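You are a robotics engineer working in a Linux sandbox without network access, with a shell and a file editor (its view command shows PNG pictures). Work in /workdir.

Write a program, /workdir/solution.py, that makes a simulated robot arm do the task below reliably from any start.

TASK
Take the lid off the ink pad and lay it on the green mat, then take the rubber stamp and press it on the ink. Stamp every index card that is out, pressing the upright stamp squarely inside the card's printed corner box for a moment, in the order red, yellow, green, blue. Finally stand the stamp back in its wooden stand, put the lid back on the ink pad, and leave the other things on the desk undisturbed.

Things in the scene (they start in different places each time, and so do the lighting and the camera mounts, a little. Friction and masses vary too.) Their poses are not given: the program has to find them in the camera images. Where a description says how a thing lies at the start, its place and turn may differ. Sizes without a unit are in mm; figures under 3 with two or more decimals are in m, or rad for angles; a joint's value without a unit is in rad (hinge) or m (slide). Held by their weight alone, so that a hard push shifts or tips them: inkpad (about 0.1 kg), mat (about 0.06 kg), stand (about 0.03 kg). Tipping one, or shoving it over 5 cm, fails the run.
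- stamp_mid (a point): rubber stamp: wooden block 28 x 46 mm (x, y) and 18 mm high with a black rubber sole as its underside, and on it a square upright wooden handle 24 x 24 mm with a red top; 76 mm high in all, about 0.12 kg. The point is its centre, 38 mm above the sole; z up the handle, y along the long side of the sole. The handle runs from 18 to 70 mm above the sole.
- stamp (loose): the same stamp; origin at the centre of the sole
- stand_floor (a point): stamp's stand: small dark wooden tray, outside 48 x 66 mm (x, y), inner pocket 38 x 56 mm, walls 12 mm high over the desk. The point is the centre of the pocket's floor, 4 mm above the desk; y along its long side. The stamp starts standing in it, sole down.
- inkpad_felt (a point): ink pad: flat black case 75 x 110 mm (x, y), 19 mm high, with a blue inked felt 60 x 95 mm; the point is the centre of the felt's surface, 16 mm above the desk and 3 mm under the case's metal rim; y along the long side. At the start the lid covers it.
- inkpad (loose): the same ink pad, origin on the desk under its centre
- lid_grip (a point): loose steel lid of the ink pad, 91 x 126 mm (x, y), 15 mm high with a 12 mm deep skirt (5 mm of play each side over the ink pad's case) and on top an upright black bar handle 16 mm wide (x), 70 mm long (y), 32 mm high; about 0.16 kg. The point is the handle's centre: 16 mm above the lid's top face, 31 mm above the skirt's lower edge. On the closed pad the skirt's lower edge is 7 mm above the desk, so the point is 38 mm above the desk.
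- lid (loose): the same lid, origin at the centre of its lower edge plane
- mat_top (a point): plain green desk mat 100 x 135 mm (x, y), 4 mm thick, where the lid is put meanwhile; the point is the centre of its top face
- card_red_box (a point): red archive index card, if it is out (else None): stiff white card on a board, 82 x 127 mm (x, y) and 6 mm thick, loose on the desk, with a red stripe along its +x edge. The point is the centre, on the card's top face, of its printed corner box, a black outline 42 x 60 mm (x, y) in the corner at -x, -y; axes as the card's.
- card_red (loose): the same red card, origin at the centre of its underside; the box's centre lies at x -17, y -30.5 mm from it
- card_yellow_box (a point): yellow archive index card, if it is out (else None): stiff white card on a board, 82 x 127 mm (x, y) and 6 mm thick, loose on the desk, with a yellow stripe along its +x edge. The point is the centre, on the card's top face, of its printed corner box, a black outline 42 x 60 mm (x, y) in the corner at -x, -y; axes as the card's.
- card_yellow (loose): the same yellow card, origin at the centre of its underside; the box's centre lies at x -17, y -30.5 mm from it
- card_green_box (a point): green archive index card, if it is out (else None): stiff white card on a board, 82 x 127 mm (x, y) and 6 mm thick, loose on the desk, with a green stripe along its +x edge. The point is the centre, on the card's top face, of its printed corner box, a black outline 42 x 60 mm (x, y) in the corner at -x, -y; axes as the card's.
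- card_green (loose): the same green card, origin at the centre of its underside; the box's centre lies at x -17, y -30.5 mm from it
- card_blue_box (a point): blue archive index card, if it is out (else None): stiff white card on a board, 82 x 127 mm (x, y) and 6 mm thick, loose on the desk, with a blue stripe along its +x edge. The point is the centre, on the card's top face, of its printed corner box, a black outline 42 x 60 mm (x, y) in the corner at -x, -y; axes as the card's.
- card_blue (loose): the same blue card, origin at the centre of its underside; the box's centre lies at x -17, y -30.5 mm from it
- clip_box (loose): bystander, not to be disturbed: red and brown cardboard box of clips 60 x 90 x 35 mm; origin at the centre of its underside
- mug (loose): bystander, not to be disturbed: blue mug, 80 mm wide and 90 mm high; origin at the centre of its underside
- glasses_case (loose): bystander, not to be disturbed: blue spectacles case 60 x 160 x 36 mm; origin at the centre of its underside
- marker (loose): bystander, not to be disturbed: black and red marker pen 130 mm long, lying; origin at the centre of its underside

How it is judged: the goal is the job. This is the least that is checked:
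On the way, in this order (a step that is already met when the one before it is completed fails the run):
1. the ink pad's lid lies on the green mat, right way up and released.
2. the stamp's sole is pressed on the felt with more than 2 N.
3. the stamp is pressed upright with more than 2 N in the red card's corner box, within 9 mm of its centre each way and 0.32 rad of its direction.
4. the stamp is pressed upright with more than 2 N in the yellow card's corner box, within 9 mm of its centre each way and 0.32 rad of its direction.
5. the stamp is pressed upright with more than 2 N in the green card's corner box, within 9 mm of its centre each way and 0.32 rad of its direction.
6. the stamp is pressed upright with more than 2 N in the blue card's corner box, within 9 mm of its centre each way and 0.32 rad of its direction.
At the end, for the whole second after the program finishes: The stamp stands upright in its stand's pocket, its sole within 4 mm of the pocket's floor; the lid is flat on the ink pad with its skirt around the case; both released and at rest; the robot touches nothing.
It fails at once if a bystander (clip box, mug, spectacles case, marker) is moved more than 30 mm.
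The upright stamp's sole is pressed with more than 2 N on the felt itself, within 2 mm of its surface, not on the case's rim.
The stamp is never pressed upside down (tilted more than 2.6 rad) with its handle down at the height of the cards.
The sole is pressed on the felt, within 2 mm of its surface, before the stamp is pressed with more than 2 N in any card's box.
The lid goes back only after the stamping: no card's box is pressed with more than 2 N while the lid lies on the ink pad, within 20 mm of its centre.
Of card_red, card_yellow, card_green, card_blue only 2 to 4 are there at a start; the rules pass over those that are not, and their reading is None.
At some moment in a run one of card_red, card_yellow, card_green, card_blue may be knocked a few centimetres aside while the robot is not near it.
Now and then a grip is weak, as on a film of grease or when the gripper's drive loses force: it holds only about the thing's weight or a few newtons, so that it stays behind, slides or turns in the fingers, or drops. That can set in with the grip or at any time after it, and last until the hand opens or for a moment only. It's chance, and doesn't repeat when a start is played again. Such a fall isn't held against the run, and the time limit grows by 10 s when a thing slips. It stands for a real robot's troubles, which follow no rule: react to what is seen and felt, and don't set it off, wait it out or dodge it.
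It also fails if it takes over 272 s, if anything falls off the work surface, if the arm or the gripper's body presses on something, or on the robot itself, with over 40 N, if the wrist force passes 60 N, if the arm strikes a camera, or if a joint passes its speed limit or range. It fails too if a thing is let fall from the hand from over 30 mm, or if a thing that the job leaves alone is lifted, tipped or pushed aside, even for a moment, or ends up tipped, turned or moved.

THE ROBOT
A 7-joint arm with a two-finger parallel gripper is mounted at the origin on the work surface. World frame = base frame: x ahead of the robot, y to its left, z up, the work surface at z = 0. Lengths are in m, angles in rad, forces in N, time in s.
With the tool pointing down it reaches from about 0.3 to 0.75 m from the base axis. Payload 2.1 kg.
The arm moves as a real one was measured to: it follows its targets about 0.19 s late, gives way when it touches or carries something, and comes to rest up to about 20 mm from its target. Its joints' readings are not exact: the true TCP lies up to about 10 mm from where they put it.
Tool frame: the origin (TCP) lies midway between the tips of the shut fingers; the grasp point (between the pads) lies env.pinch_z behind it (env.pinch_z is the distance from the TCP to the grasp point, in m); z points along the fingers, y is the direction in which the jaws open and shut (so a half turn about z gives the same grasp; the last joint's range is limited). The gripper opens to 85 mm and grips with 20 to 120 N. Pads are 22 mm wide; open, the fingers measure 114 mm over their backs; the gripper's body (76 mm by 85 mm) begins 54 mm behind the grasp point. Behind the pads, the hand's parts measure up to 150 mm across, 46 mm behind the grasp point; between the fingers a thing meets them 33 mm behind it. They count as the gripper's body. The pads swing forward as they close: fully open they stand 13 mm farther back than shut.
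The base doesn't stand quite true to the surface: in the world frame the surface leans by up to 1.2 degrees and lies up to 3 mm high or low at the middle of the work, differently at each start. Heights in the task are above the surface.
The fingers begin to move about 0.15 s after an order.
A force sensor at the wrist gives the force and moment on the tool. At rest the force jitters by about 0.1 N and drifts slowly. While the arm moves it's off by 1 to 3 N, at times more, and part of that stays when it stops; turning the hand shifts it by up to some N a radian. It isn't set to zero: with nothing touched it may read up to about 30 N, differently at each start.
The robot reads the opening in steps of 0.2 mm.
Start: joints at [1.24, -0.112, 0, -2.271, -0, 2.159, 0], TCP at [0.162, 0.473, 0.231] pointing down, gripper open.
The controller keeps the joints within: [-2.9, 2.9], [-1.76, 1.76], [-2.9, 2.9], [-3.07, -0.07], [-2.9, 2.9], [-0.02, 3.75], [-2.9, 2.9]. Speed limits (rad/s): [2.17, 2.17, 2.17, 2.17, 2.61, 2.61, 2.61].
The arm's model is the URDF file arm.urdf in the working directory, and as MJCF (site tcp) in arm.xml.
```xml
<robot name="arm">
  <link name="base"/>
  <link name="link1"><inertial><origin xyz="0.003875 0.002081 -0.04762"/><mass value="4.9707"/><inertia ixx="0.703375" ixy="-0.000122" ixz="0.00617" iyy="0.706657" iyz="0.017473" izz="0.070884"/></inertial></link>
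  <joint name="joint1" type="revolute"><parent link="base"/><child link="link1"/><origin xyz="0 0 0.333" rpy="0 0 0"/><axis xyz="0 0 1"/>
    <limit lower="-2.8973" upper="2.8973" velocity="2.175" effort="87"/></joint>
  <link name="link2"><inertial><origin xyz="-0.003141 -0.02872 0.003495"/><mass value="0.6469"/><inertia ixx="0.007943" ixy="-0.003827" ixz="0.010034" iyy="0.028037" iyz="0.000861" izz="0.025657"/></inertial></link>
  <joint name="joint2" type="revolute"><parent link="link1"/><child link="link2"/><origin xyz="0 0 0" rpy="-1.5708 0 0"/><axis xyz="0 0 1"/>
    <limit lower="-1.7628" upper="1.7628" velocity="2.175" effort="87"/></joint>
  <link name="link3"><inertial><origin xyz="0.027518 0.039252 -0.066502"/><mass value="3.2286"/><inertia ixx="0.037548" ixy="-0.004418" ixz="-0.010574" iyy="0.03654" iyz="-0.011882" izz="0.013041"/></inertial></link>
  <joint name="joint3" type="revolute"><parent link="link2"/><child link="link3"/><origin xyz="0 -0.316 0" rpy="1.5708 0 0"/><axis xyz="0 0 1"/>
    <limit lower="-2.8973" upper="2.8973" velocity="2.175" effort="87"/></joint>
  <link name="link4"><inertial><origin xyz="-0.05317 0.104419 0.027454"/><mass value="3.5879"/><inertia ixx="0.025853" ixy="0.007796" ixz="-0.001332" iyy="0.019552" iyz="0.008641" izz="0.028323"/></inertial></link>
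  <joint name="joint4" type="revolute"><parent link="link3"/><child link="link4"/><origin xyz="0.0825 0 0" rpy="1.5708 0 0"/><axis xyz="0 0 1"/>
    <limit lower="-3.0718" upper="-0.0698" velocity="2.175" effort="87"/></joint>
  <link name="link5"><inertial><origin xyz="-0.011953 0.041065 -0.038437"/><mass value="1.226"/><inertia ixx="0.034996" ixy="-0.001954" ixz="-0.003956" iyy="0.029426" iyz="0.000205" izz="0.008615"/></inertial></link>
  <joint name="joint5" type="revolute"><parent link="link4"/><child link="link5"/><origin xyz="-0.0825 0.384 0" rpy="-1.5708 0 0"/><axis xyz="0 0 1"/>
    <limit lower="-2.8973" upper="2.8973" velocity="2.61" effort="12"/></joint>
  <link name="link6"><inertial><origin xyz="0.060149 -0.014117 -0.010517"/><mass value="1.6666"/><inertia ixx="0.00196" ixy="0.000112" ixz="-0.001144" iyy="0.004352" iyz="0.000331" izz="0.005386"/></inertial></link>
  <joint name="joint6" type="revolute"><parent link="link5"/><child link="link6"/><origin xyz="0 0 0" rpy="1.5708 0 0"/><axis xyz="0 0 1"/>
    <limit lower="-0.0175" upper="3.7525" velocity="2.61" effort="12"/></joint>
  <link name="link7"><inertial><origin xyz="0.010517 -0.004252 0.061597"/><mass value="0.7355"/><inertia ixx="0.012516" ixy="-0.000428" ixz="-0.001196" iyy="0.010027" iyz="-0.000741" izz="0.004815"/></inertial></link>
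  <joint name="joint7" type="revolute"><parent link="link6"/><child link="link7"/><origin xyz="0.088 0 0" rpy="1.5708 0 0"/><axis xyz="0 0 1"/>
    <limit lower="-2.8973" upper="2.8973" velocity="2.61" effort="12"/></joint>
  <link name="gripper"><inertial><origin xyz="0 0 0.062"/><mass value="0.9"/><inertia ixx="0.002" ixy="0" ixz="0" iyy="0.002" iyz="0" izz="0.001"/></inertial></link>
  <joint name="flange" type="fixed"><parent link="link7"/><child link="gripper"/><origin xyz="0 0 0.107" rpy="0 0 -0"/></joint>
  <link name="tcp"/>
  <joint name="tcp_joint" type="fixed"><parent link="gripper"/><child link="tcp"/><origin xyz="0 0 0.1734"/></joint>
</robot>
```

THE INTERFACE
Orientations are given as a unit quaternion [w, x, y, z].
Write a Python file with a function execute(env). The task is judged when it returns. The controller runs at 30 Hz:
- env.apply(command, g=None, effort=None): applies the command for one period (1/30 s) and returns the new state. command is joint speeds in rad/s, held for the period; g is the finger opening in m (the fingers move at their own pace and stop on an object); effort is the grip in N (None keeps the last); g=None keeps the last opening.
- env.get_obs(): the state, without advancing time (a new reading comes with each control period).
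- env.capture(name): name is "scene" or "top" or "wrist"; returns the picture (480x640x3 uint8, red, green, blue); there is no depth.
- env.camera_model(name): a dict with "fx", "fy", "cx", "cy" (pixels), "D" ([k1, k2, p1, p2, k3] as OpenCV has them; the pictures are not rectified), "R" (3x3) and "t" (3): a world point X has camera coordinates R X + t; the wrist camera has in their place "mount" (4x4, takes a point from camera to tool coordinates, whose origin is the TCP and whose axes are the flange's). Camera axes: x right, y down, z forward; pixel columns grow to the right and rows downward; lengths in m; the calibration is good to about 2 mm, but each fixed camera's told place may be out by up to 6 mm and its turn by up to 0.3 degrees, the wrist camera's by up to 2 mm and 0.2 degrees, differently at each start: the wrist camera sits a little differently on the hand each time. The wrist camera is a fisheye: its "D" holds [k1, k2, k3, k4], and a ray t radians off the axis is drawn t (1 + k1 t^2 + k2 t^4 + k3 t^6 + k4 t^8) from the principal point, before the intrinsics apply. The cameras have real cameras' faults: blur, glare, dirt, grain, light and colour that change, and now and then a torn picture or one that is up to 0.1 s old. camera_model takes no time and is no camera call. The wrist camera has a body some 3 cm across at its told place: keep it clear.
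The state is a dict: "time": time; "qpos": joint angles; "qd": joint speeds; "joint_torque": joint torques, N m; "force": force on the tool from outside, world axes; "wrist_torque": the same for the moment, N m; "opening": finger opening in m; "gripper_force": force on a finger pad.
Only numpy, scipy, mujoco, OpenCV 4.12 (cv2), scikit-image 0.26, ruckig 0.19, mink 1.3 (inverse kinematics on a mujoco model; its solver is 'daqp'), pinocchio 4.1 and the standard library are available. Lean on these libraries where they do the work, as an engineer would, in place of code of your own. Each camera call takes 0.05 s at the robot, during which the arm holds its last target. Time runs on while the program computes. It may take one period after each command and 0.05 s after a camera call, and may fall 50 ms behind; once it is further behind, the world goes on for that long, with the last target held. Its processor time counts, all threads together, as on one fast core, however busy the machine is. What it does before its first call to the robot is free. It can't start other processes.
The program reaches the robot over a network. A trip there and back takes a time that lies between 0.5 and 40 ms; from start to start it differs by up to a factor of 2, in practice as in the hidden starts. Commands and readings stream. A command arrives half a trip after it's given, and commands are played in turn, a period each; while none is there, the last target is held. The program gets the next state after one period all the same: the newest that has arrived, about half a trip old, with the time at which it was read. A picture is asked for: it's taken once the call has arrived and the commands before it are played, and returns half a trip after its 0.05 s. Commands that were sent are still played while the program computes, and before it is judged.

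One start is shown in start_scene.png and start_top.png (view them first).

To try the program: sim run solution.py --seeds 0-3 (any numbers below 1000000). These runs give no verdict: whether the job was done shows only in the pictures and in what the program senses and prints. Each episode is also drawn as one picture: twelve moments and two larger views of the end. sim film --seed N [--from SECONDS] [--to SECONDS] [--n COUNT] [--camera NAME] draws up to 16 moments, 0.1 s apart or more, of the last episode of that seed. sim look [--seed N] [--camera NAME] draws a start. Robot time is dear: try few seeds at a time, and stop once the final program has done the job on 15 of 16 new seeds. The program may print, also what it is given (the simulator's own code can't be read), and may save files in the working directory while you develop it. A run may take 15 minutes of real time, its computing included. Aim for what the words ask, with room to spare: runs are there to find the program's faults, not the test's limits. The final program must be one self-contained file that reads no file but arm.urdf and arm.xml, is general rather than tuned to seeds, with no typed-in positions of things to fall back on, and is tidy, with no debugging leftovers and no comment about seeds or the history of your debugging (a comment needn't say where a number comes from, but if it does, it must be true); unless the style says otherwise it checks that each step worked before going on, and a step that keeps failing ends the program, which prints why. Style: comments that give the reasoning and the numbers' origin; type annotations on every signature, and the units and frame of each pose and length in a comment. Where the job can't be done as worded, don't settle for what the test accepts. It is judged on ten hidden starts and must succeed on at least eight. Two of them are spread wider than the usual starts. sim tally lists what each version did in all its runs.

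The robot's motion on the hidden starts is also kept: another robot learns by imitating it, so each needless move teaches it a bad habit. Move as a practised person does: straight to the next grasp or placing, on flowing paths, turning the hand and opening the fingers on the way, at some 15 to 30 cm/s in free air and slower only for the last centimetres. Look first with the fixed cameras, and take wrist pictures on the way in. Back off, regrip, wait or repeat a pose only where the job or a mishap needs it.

```bash
cd /workdir; ls -la; cat arm.xml; sim --help; nproc; free -g
```

View /workdir/start_scene.png

View /workdir/start_top.png

```text
total 768
drwxr-xr-x  3 agent agent   4096 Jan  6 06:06 .
drwxr-xr-x 23 root  root    4096 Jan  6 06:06 ..
-rw-r--r--  1 agent agent   3563 Jan  1  1970 arm.urdf
-rw-r--r--  1 agent agent   2533 Jan  1  1970 arm.xml
drwxr-xr-x  2 agent agent   4096 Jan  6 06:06 pics
-rw-r--r--  1 agent agent 482342 Jan  1  1970 start_scene.png
-rw-r--r--  1 agent agent 281361 Jan  1  1970 start_top.png
<mujoco model="arm">
  <compiler angle="radian" eulerseq="XYZ"/>
  <worldbody>
    <body name="link1" pos="0 0 0.333" euler="0 0 0">
      <joint name="joint1" axis="0 0 1" range="-2.8973 2.8973" armature="0.159"/>
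      <inertial pos="0.003875 0.002081 -0.04762" mass="4.9707" fullinertia="0.703375 0.706657 0.070884 -0.000122 0.00617 0.017473"/>
      <body name="link2" pos="0 0 0" euler="-1.5708 0 0">
        <joint name="joint2" axis="0 0 1" range="-1.7628 1.7628" armature="0.119"/>
        <inertial pos="-0.003141 -0.02872 0.003495" mass="0.6469" fullinertia="0.007943 0.028037 0.025657 -0.003827 0.010034 0.000861"/>
        <body name="link3" pos="0 -0.316 0" euler="1.5708 0 0">
          <joint name="joint3" axis="0 0 1" range="-2.8973 2.8973" armature="0.101"/>
          <inertial pos="0.027518 0.039252 -0.066502" mass="3.2286" fullinertia="0.037548 0.03654 0.013041 -0.004418 -0.010574 -0.011882"/>
          <body name="link4" pos="0.0825 0 0" euler="1.5708 0 0">
            <joint name="joint4" axis="0 0 1" range="-3.0718 -0.0698" armature="0.0946"/>
            <inertial pos="-0.05317 0.104419 0.027454" mass="3.5879" fullinertia="0.025853 0.019552 0.028323 0.007796 -0.001332 0.008641"/>
            <body name="link5" pos="-0.0825 0.384 0" euler="-1.5708 0 0">
              <joint name="joint5" axis="0 0 1" range="-2.8973 2.8973" armature="0.0529"/>
              <inertial pos="-0.011953 0.041065 -0.038437" mass="1.226" fullinertia="0.034996 0.029426 0.008615 -0.001954 -0.003956 0.000205"/>
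              <body name="link6" pos="0 0 0" euler="1.5708 0 0">
                <joint name="joint6" axis="0 0 1" range="-0.0175 3.7525" armature="0.0323"/>
                <inertial pos="0.060149 -0.014117 -0.010517" mass="1.6666" fullinertia="0.00196 0.004352 0.005386 0.000112 -0.001144 0.000331"/>
                <body name="link7" pos="0.088 0 0" euler="1.5708 0 0">
                  <joint name="joint7" axis="0 0 1" range="-2.8973 2.8973" armature="0.027"/>
                  <inertial pos="0.010517 -0.004252 0.061597" mass="0.7355" fullinertia="0.012516 0.010027 0.004815 -0.000428 -0.001196 -0.000741"/>
                  <body name="gripper" pos="0 0 0.107" euler="0 0 -0">
                    <inertial pos="0 0 0.062" mass="0.9" diaginertia="0.002 0.002 0.001"/>
                    <site name="tcp" pos="0 0 0.1734"/>
                  </body>
                </body>
              </body>
            </body>
          </body>
        </body>
      </body>
    </body>
  </worldbody>
</mujoco>usage: sim [-h] {run,look,film,tally} ...

positional arguments:
  {run,look,film,tally}

options:
  -h, --help            show this help message and exit
4
               total        used        free      shared  buff/cache   available
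Mem:               7           0           6           0           0           7
Swap:              0           0           0
```

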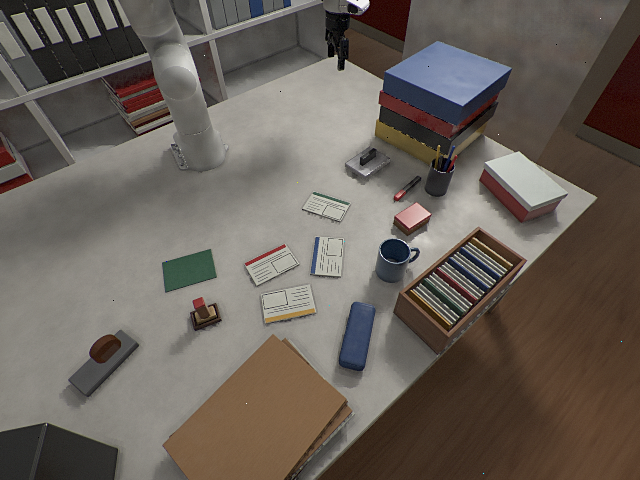

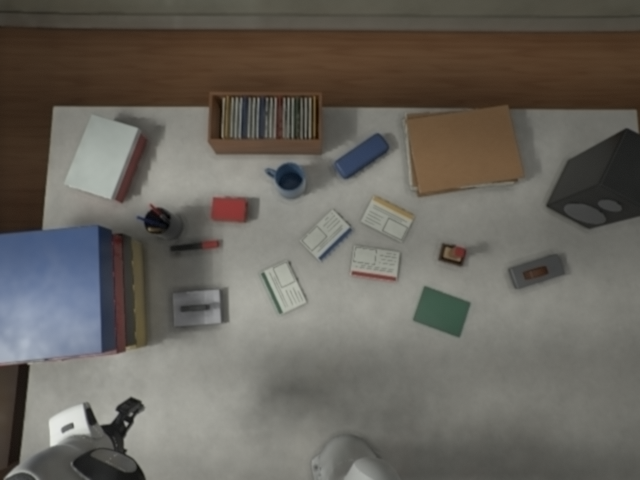

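```bash
cd /workdir; for c in run look film tally; do sim $c --help; done; ls pics; which python python3; python3 -c "import cv2,mujoco,ruckig,mink,pinocchio,matplotlib;print('ok')"
```

```bash
cd /workdir; cat > p0.py <<'E'
import numpy as np, cv2, pickle, time, os
def execute(env):
    o=env.get_obs(); print(o, env.pinch_z, [a for a in dir(env) if not a.startswith('_')])
    d={'obs':o}
    for n in ('scene','top','wrist'):
        d[n+'_m']=env.camera_model(n); print(n,d[n+'_m'])
        d[n]=[env.capture(n) for _ in range(3)]
    print(env.get_obs()['time'])
    os.makedirs('d0',exist_ok=True)
    pickle.dump(d,open('d0/%d.pkl'%len(os.listdir('d0')),'wb'))
E
time sim run p0.py --seeds 0
```

```text
usage: sim run [-h] [--seeds SEEDS] [--film] program

positional arguments:
  program

options:
  -h, --help     show this help message and exit
  --seeds SEEDS
  --film
usage: sim look [-h] [--seed SEED] [--camera CAMERA]

options:
  -h, --help       show this help message and exit
  --seed SEED
  --camera CAMERA
usage: sim film [-h] [--seed SEED] [--from START] [--to STOP] [--n N]
                [--camera CAMERA]

options:
  -h, --help       show this help message and exit
  --seed SEED
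  --from START
  --to STOP
  --n N
  --camera CAMERA
usage: sim tally [-h] [program]

positional arguments:
  program

options:
  -h, --help  show this help message and exit
/bin/python
/bin/python3
Traceback (most recent call last):
  File "<string>", line 1, in <module>
    import cv2,mujoco,ruckig,mink,pinocchio,matplotlib;print('ok')
    ^^^^^^^^^^^^^^^^^^^^^^^^^^^^^^^^^^^^^^^^^^^^^^^^^^
ModuleNotFoundError: No module named 'matplotlib'
```

```text
seed 0: ran (1.77 s)
  peaks (forces smoothed over 0.04 s; joint_speed as a share of its limit): {'wrist_N': 0.03, 'joint_speed': 0.0}
  printed:
    {'time': 0.0, 'qpos': array([ 1.23999321e+00, -1.06710355e-01,  1.32738125e-05, -2.27533794e+00,
           -4.68142258e-07,  2.15891839e+00,  1.28877140e-05]), 'qd': array([-0.00287224, -0.00061298, -0.00248283,  0.00041759,  0.00141929,
            0.0039621 ,  0.00054182]), 'joint_torque': array([ -0.11998971, -27.6173689 ,  -0.23232435,  23.46131383,
             0.57422387,   2.74720425,   0.05532142]), 'force': array([  3.46548485,   6.50771349, -10.89066304]), 'wrist_torque': array([ 0.16087835, -0.21349399, -0.07906059]), 'gripper_force': 0.0, 'opening': 0.085332} 0.0187 ['IKError', 'apply', 'camera_model', 'capture', 'get_obs', 'pinch_z']
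    scene {'fx': 366.35, 'fy': 366.46, 'cx': 321.98, 'cy': 233.03, 'D': array([-0.0326 ,  0.03686, -0.00016, -0.00024, -0.01284]), 'R': array([[ 0.63695892,  0.77082956,  0.01025312],
           [ 0.61128384, -0.49692865, -0.61594966],
           [-0.46969713,  0.39860219, -0.78771879]]), 't': array([-0.40726368, -0.27654769,  1.30574567])}
    top {'fx': 438.34666666666664, 'fy': 438.34666666666664, 'cx': 319.5, 'cy': 239.5, 'D': array([-0.05,  0.06,  0.  ,  0.  ,  0.  ]), 'R': array([[-0.00733661, -0.99993141, -0.00912924],
           [-0.99263667,  0.00838633, -0.12083918],
           [ 0.12090745,  0.00817547, -0.99263012]]), 't': array([0.05501449, 0.57536853, 1.13038015])}
    wrist {'fx': 265.145, 'fy': 265.475, 'cx': 315.96, 'cy': 238.75, 'D': array([-1.84e-02, -1.22e-03, -1.33e-03,  4.00e-05]), 'mount': array([[ 8.07962275e-04,  9.55135062e-01,  2.96169480e-01,
            -7.57183207e-02],
           [-9.99999632e-01,  8.56952465e-04, -3.55991021e-05,
             1.50365197e-02],
           [-2.87805116e-04, -2.96169342e-01,  9.55135403e-01,
            -1.42936579e-01],
           [ 0.00000000e+00,  0.00000000e+00,  0.00000000e+00,
             1.00000000e+00]])}
    0.4667
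1 run

real	0m14.195s
user	0m0.054s
sys	0m0.028s
```

```bash
cd /workdir; ls -R pics d0; sim tally; time sim look --seed 1; time sim look --seed 1 --camera top;  ls pics
```

```text
d0:
0.pkl

pics:
version 1, p0.py: 1 runs, on seeds 0; peak wrist force 0 N, highest fall 0 mm, largest shift of a thing to be left alone 0 mm
The program as it stands hasn't run.
picture: /workdir/pics/look_1.png
picture: /workdir/pics/look_2.png
look_1.png
look_2.png

real	0m4.738s
user	0m0.050s
sys	0m0.012s

real	0m2.144s
user	0m0.043s
sys	0m0.039s
```

```bash
cd /workdir; cat > p0.py <<'E'
import numpy as np, cv2, pickle, time, os
def execute(env):
    o=env.get_obs()
    d={'obs':o}
    for n in ('scene','top','wrist'):
        d[n+'_m']=env.camera_model(n)
        d[n]=[env.capture(n) for _ in range(3)]
    k='%d'%(abs(o['force'][0])*1e6)
    print(k)
    pickle.dump(d,open('d0/k%s.pkl'%k,'wb'))
E
time sim run p0.py --seeds 1-11 | tee log0.txt | head -30
python - <<'E'
import re,os
t=open('log0.txt').read()
for s,k in re.findall(r'seed (\d+):.*?printed:\s+(\d+)',t,re.S): os.rename(f'd0/k{k}.pkl',f'd0/{s}.pkl')
import pickle,cv2,numpy as np
D=[pickle.load(open(f'd0/{i}.pkl','rb')) for i in range(12)]
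for n in ('top','scene','wrist'):
  for j in range(2):
    im=np.vstack([np.hstack([D[j*6+r*3+c][n][0] for c in range(3)]) for r in range(2)])
    cv2.imwrite(f'pics/{n}{j}.png',im[...,::-1])
for d in D: print([(-d[n]['R'].T@d[n]['t']).round(3) for n in('top_m','scene_m')], d['wrist_m']['mount'][:3,3].round(4), d['top_m']['fx'])
E
```

```text
seed 1: ran (1.77 s)
  peaks (forces smoothed over 0.04 s; joint_speed as a share of its limit): {'wrist_N': 0.06, 'joint_speed': 0.0}
  printed:
    926850
seed 2: ran (1.76 s)
  peaks (forces smoothed over 0.04 s; joint_speed as a share of its limit): {'wrist_N': 0.07, 'joint_speed': 0.0}
  printed:
    260472
seed 3: ran (1.77 s)
  peaks (forces smoothed over 0.04 s; joint_speed as a share of its limit): {'wrist_N': 0.06, 'joint_speed': 0.0}
  printed:
    3104831
seed 4: ran (1.77 s)
  peaks (forces smoothed over 0.04 s; joint_speed as a share of its limit): {'wrist_N': 0.03, 'joint_speed': 0.0}
  printed:
    7815951
seed 5: ran (1.77 s)
  peaks (forces smoothed over 0.04 s; joint_speed as a share of its limit): {'wrist_N': 0.02, 'joint_speed': 0.0}
  printed:
    1425552
seed 6: ran (1.77 s)
  peaks (forces smoothed over 0.04 s; joint_speed as a share of its limit): {'wrist_N': 0.05, 'joint_speed': 0.0}
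  printed:
    3333864
seed 7: ran (1.77 s)
  peaks (forces smoothed over 0.04 s; joint_speed as a share of its limit): {'wrist_N': 0.04, 'joint_speed': 0.0}
  printed:
    1839828
seed 8: ran (1.77 s)
  peaks (forces smoothed over 0.04 s; joint_speed as a share of its limit): {'wrist_N': 0.05, 'joint_speed': 0.0}

real	0m43.603s
user	0m0.061s
sys	0m0.024s
Traceback (most recent call last):
  File "<stdin>", line 5, in <module>
FileNotFoundError: [Errno 2] No such file or directory: 'd0/9.pkl'
```

```bash
cd /workdir; ls -ltr d0; python - <<'E'
import re,os,glob
fs=sorted(glob.glob('d0/k*'),key=os.path.getmtime)
n=len(glob.glob('d0/[0-9]*'))
for i,f in enumerate(fs): os.rename(f,f'd0/{n+i}.pkl')
import pickle,cv2,numpy as np
N=len(glob.glob('d0/*'));print(N)
D=[pickle.load(open(f'd0/{i%N}.pkl','rb')) for i in range(12)]
for n in ('top','scene','wrist'):
  for j in range(2):
    im=np.vstack([np.hstack([D[j*6+r*3+c][n][0] for c in range(3)]) for r in range(2)])
    cv2.imwrite(f'pics/{n}{j}.png',im[...,::-1])
for d in D: print([(-d[n]['R'].T@d[n]['t']).round(3) for n in('top_m','scene_m')], d['wrist_m']['mount'][:3,3].round(4), d['top_m']['fx'])
E
```

View /workdir/pics/top0.png

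View /workdir/pics/top1.png

View /workdir/pics/scene0.png

View /workdir/pics/wrist0.png

```text
total 97248
-rw-r--r-- 1 agent agent 8296400 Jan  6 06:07 0.pkl
-rw-r--r-- 1 agent agent 8296400 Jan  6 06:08 1.pkl
-rw-r--r-- 1 agent agent 8296400 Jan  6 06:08 3.pkl
-rw-r--r-- 1 agent agent 8296400 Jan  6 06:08 4.pkl
-rw-r--r-- 1 agent agent 8296400 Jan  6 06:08 2.pkl
-rw-r--r-- 1 agent agent 8296400 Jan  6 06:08 5.pkl
-rw-r--r-- 1 agent agent 8296400 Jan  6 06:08 7.pkl
-rw-r--r-- 1 agent agent 8296400 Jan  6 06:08 6.pkl
-rw-r--r-- 1 agent agent 8296400 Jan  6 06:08 8.pkl
-rw-r--r-- 1 agent agent 8296400 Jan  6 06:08 k2261006.pkl
-rw-r--r-- 1 agent agent 8296400 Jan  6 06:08 k3375999.pkl
-rw-r--r-- 1 agent agent 8296400 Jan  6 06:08 k5117592.pkl
12
[array([0.435, 0.041, 1.192]), array([ 1.042, -0.344,  0.862])] [-0.0757  0.015  -0.1429] 438.34666666666664
[array([0.437, 0.066, 1.213]), array([ 1.058, -0.355,  0.818])] [-0.0757  0.015  -0.1429] 438.34666666666664
[array([0.424, 0.065, 1.215]), array([ 1.058, -0.34 ,  0.846])] [-0.0757  0.015  -0.1429] 438.34666666666664
[array([0.417, 0.058, 1.212]), array([ 1.043, -0.349,  0.856])] [-0.0757  0.015  -0.1429] 438.34666666666664
[array([0.432, 0.056, 1.219]), array([ 1.068, -0.316,  0.85 ])] [-0.0757  0.015  -0.1429] 438.34666666666664
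[array([0.427, 0.056, 1.201]), array([ 1.048, -0.361,  0.842])] [-0.0757  0.015  -0.1429] 438.34666666666664
[array([0.471, 0.046, 1.208]), array([ 1.055, -0.343,  0.851])] [-0.0757  0.015  -0.1429] 438.34666666666664
[array([0.403, 0.036, 1.194]), array([ 1.028, -0.365,  0.824])] [-0.0757  0.015  -0.1429] 438.34666666666664
[array([0.457, 0.075, 1.207]), array([ 1.08 , -0.334,  0.822])] [-0.0757  0.015  -0.1429] 438.34666666666664
[array([0.47 , 0.046, 1.224]), array([ 1.056, -0.336,  0.84 ])] [-0.0757  0.015  -0.1429] 438.34666666666664
[array([0.444, 0.073, 1.216]), array([ 1.06 , -0.321,  0.832])] [-0.0757  0.015  -0.1429] 438.34666666666664
[array([0.414, 0.065, 1.217]), array([ 1.03 , -0.312,  0.853])] [-0.0757  0.015  -0.1429] 438.34666666666664
```

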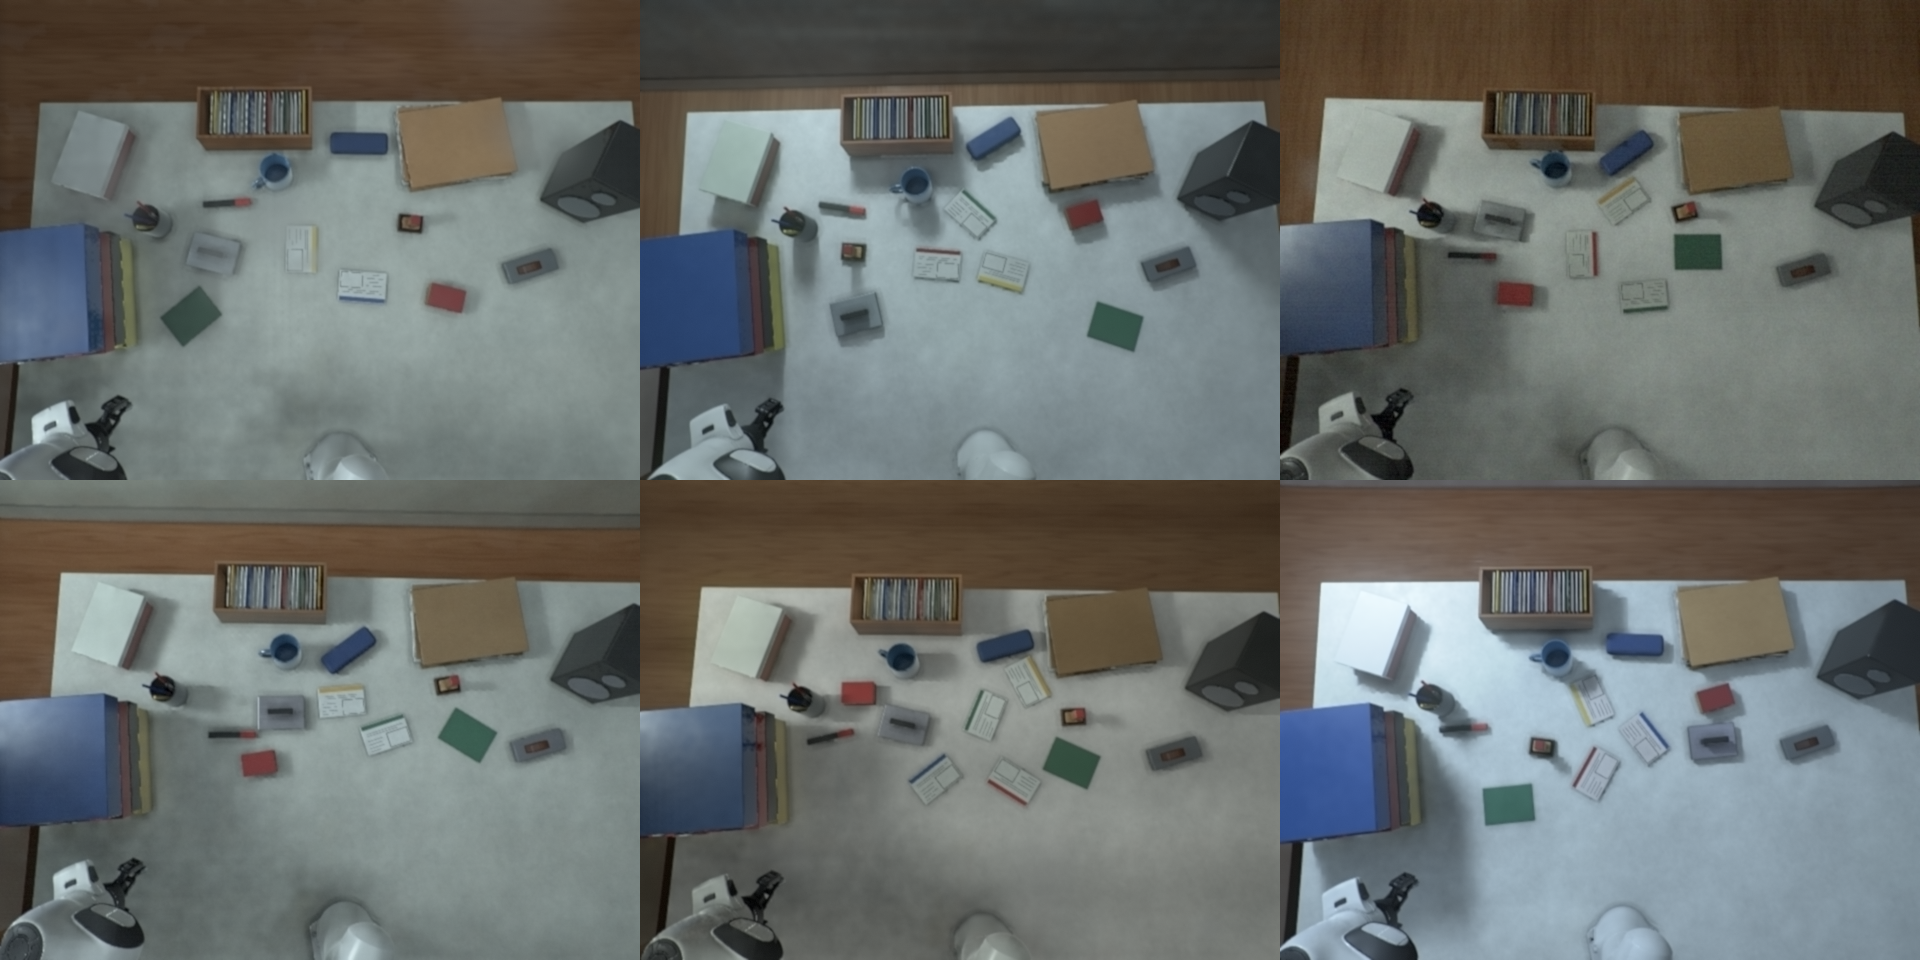

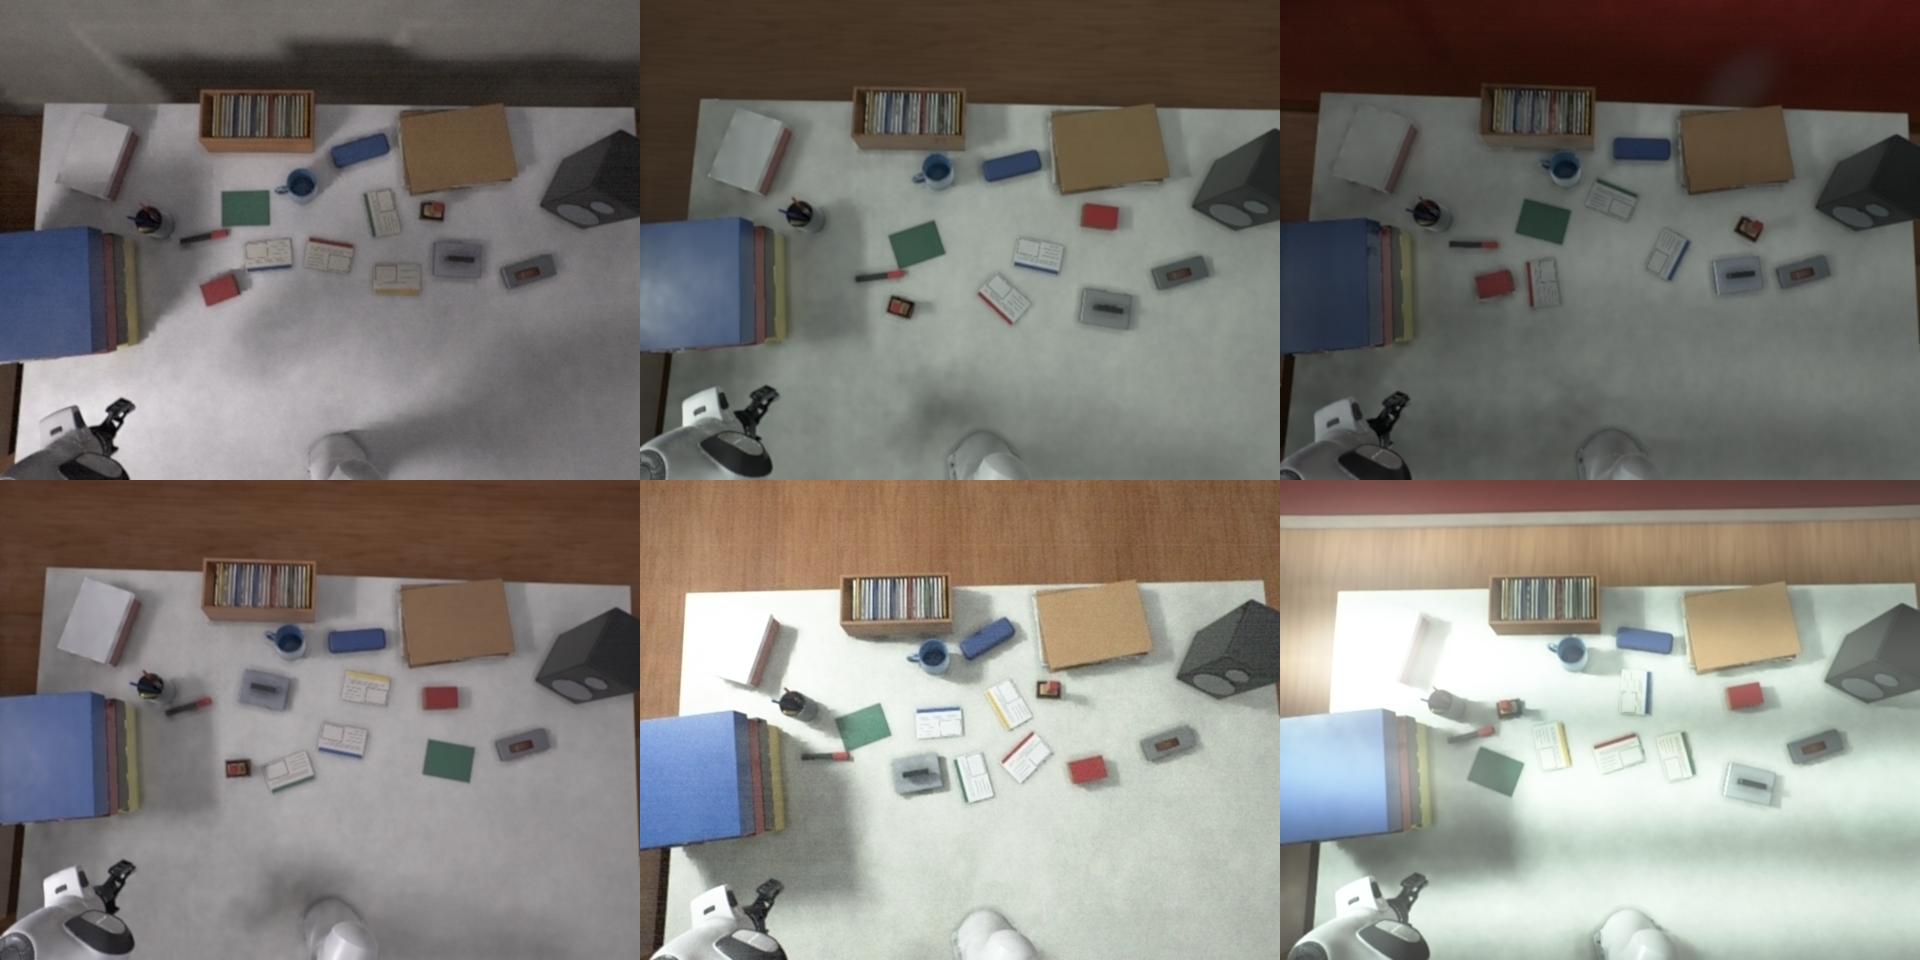

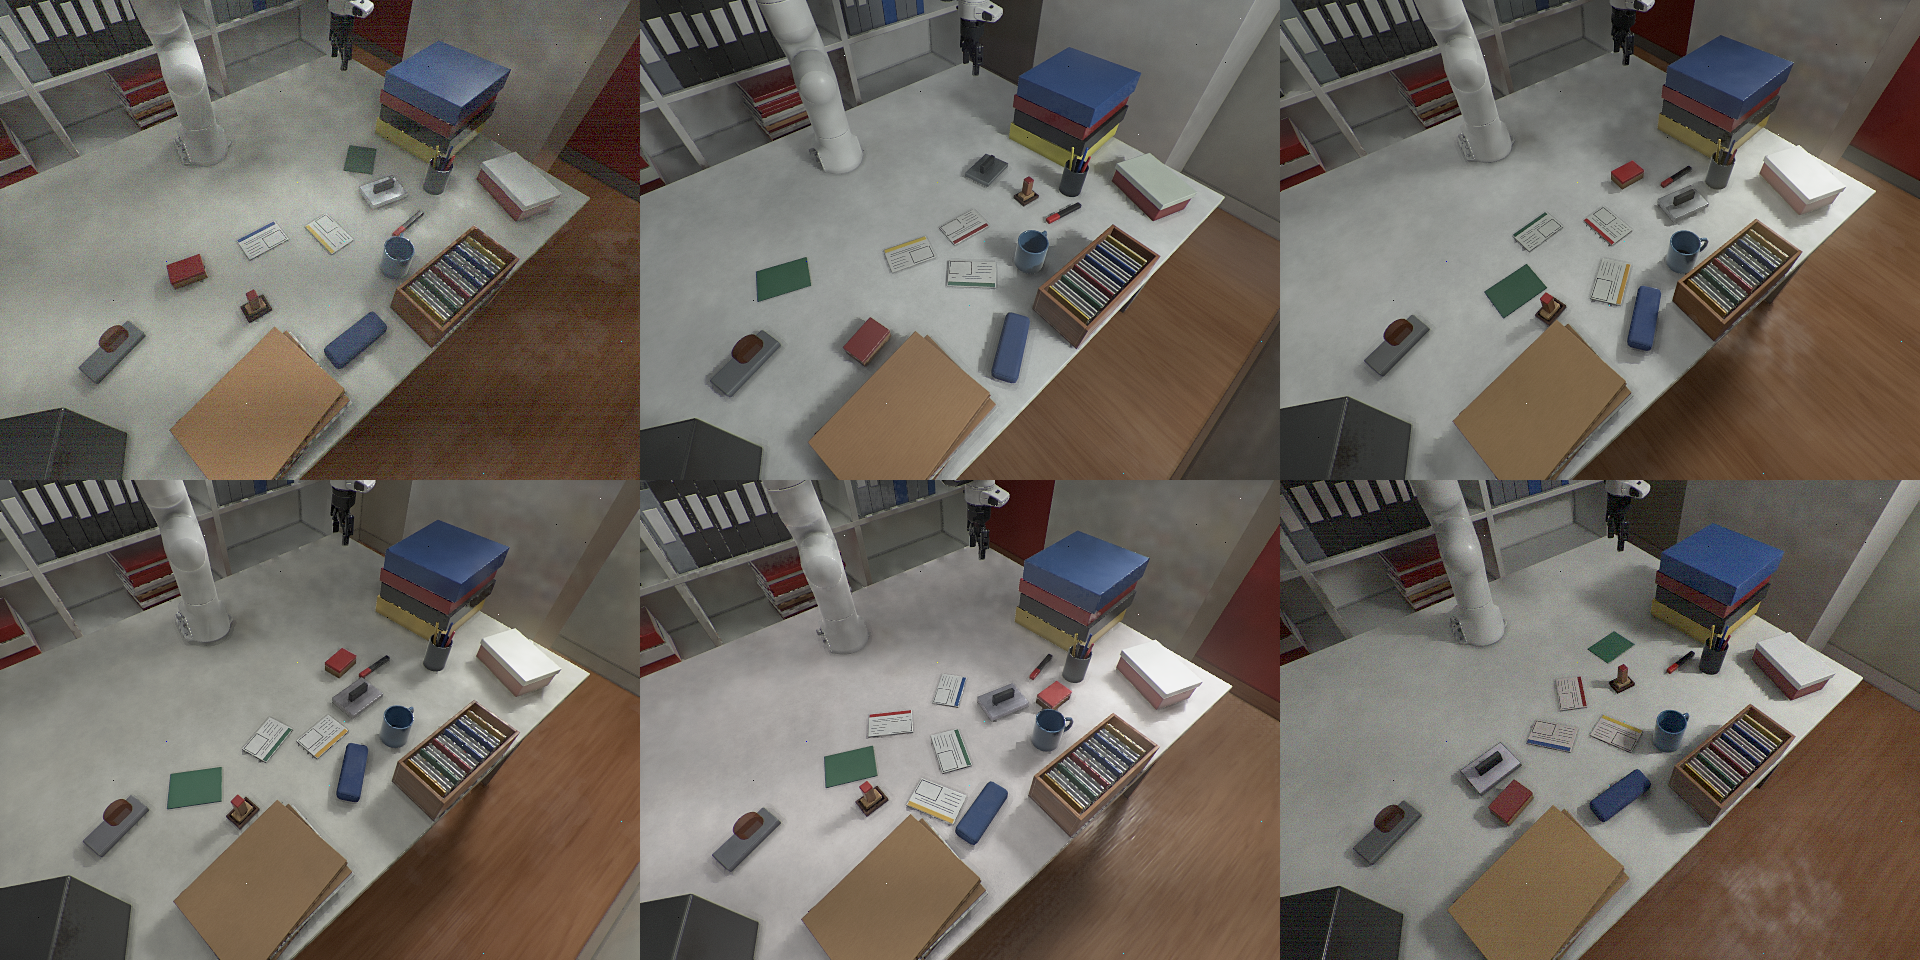

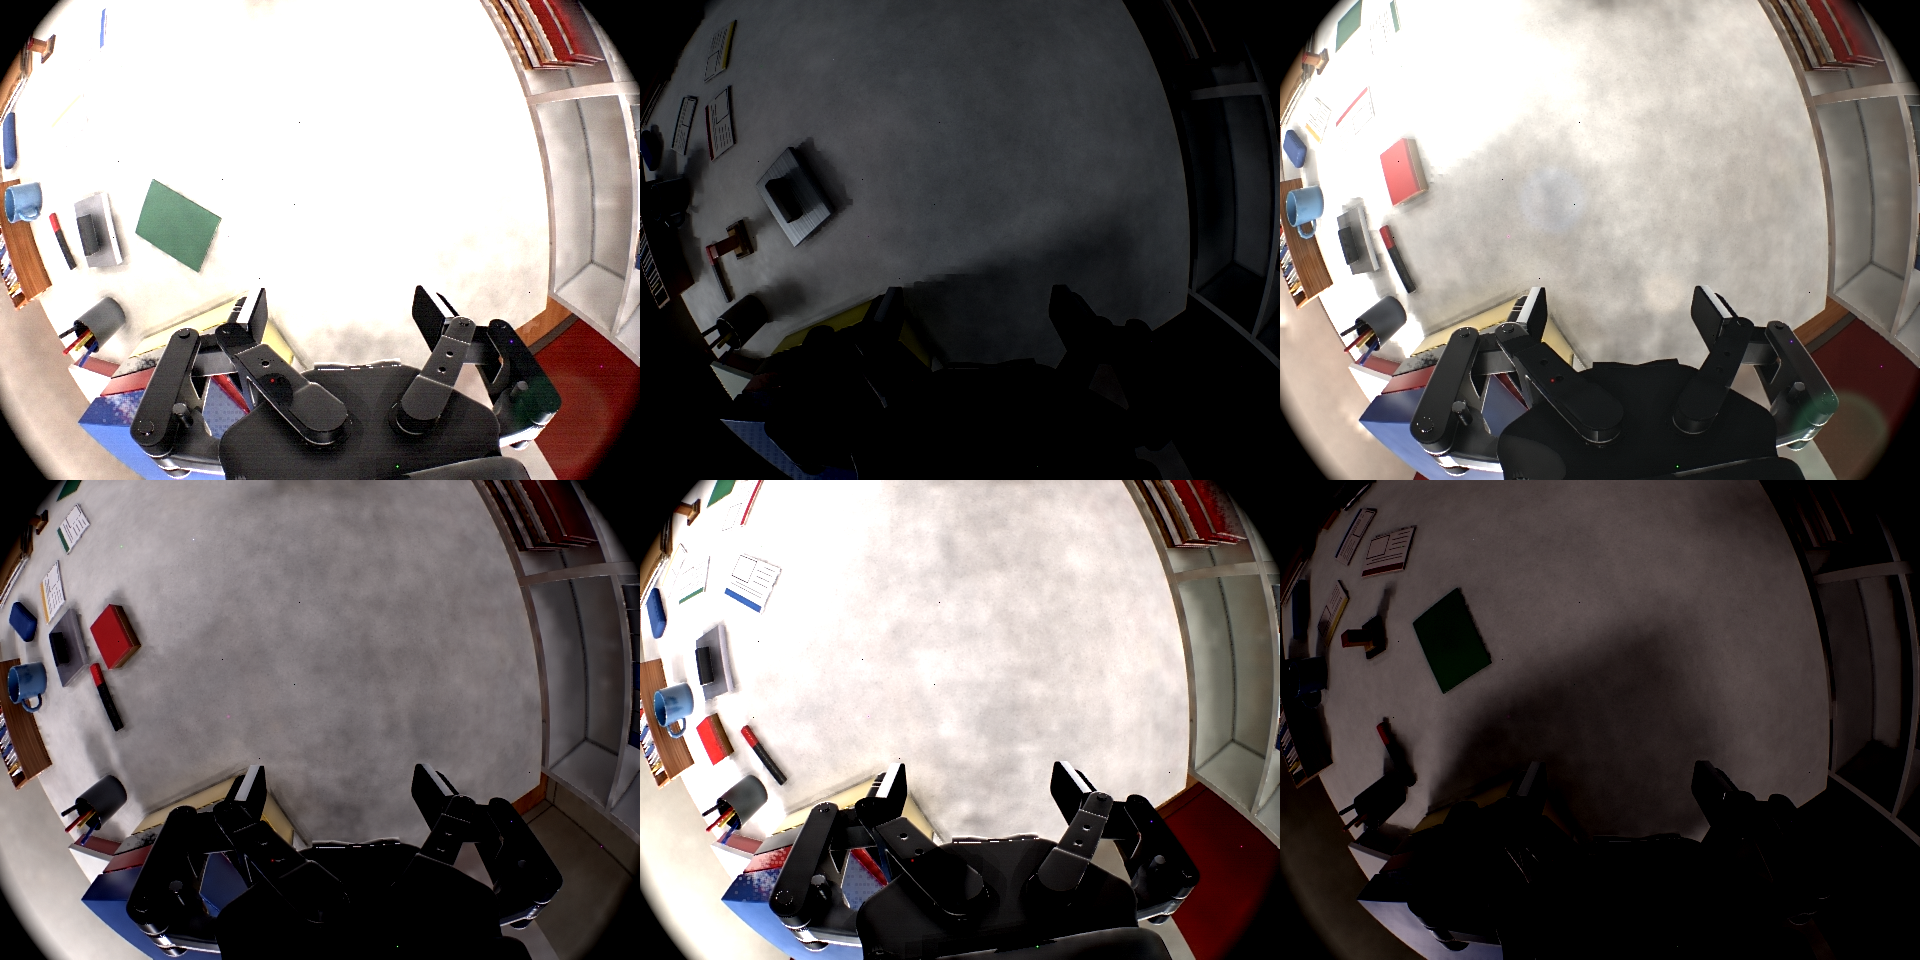

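```bash
cd /workdir; cat > u.py <<'E'
import numpy as np, cv2, pickle
def proj(m,X):
    return cv2.projectPoints(X.reshape(-1,3),cv2.Rodrigues(m['R'])[0],m['t'],np.array([[m['fx'],0,m['cx']],[0,m['fy'],m['cy']],[0,0,1]]),m['D'])[0].reshape(X.shape[:-1]+(2,)).astype('f')
def rect(im,m,z=0.006,r=0.001,x=(0.25,0.8),y=(-0.55,0.65)):
    xs=np.arange(x[1],x[0],-r); ys=np.arange(y[1],y[0],-r)
    X=np.stack(np.broadcast_arrays(xs[:,None],ys[None],z),-1)
    return cv2.remap(im,proj(m,X),None,cv2.INTER_CUBIC)
E
python - <<'E'
from u import *
o=[]
for s in (0,4,11):
    d=pickle.load(open(f'd0/{s}.pkl','rb'))
    o.append(np.hstack([rect(d[n][0],d[n+'_m'],r=0.0012) for n in('top','scene')]))
cv2.imwrite('pics/a.png',np.vstack(o)[...,::-1])
for s in range(12):
    d=pickle.load(open(f'd0/{s}.pkl','rb')); print([[int(i.mean()) for i in d[n]] for n in ('top','scene','wrist')])
E
```

View /workdir/pics/a.png

```text
[[107, 107, 107], [102, 104, 101], [180, 177, 178]]
[[109, 109, 109], [106, 105, 106], [30, 30, 30]]
[[93, 93, 92], [101, 100, 101], [146, 144, 146]]
[[111, 111, 111], [103, 102, 103], [86, 86, 86]]
[[97, 98, 97], [112, 113, 112], [156, 154, 156]]
[[128, 128, 128], [99, 100, 99], [31, 32, 31]]
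[[108, 107, 108], [104, 104, 104], [136, 136, 136]]
[[104, 104, 104], [91, 91, 91], [91, 79, 91]]
[[75, 76, 76], [119, 119, 119], [128, 128, 124]]
[[115, 115, 115], [97, 97, 97], [159, 159, 160]]
[[164, 164, 164], [104, 104, 104], [146, 152, 146]]
[[178, 171, 176], [96, 96, 96], [140, 137, 137]]
```

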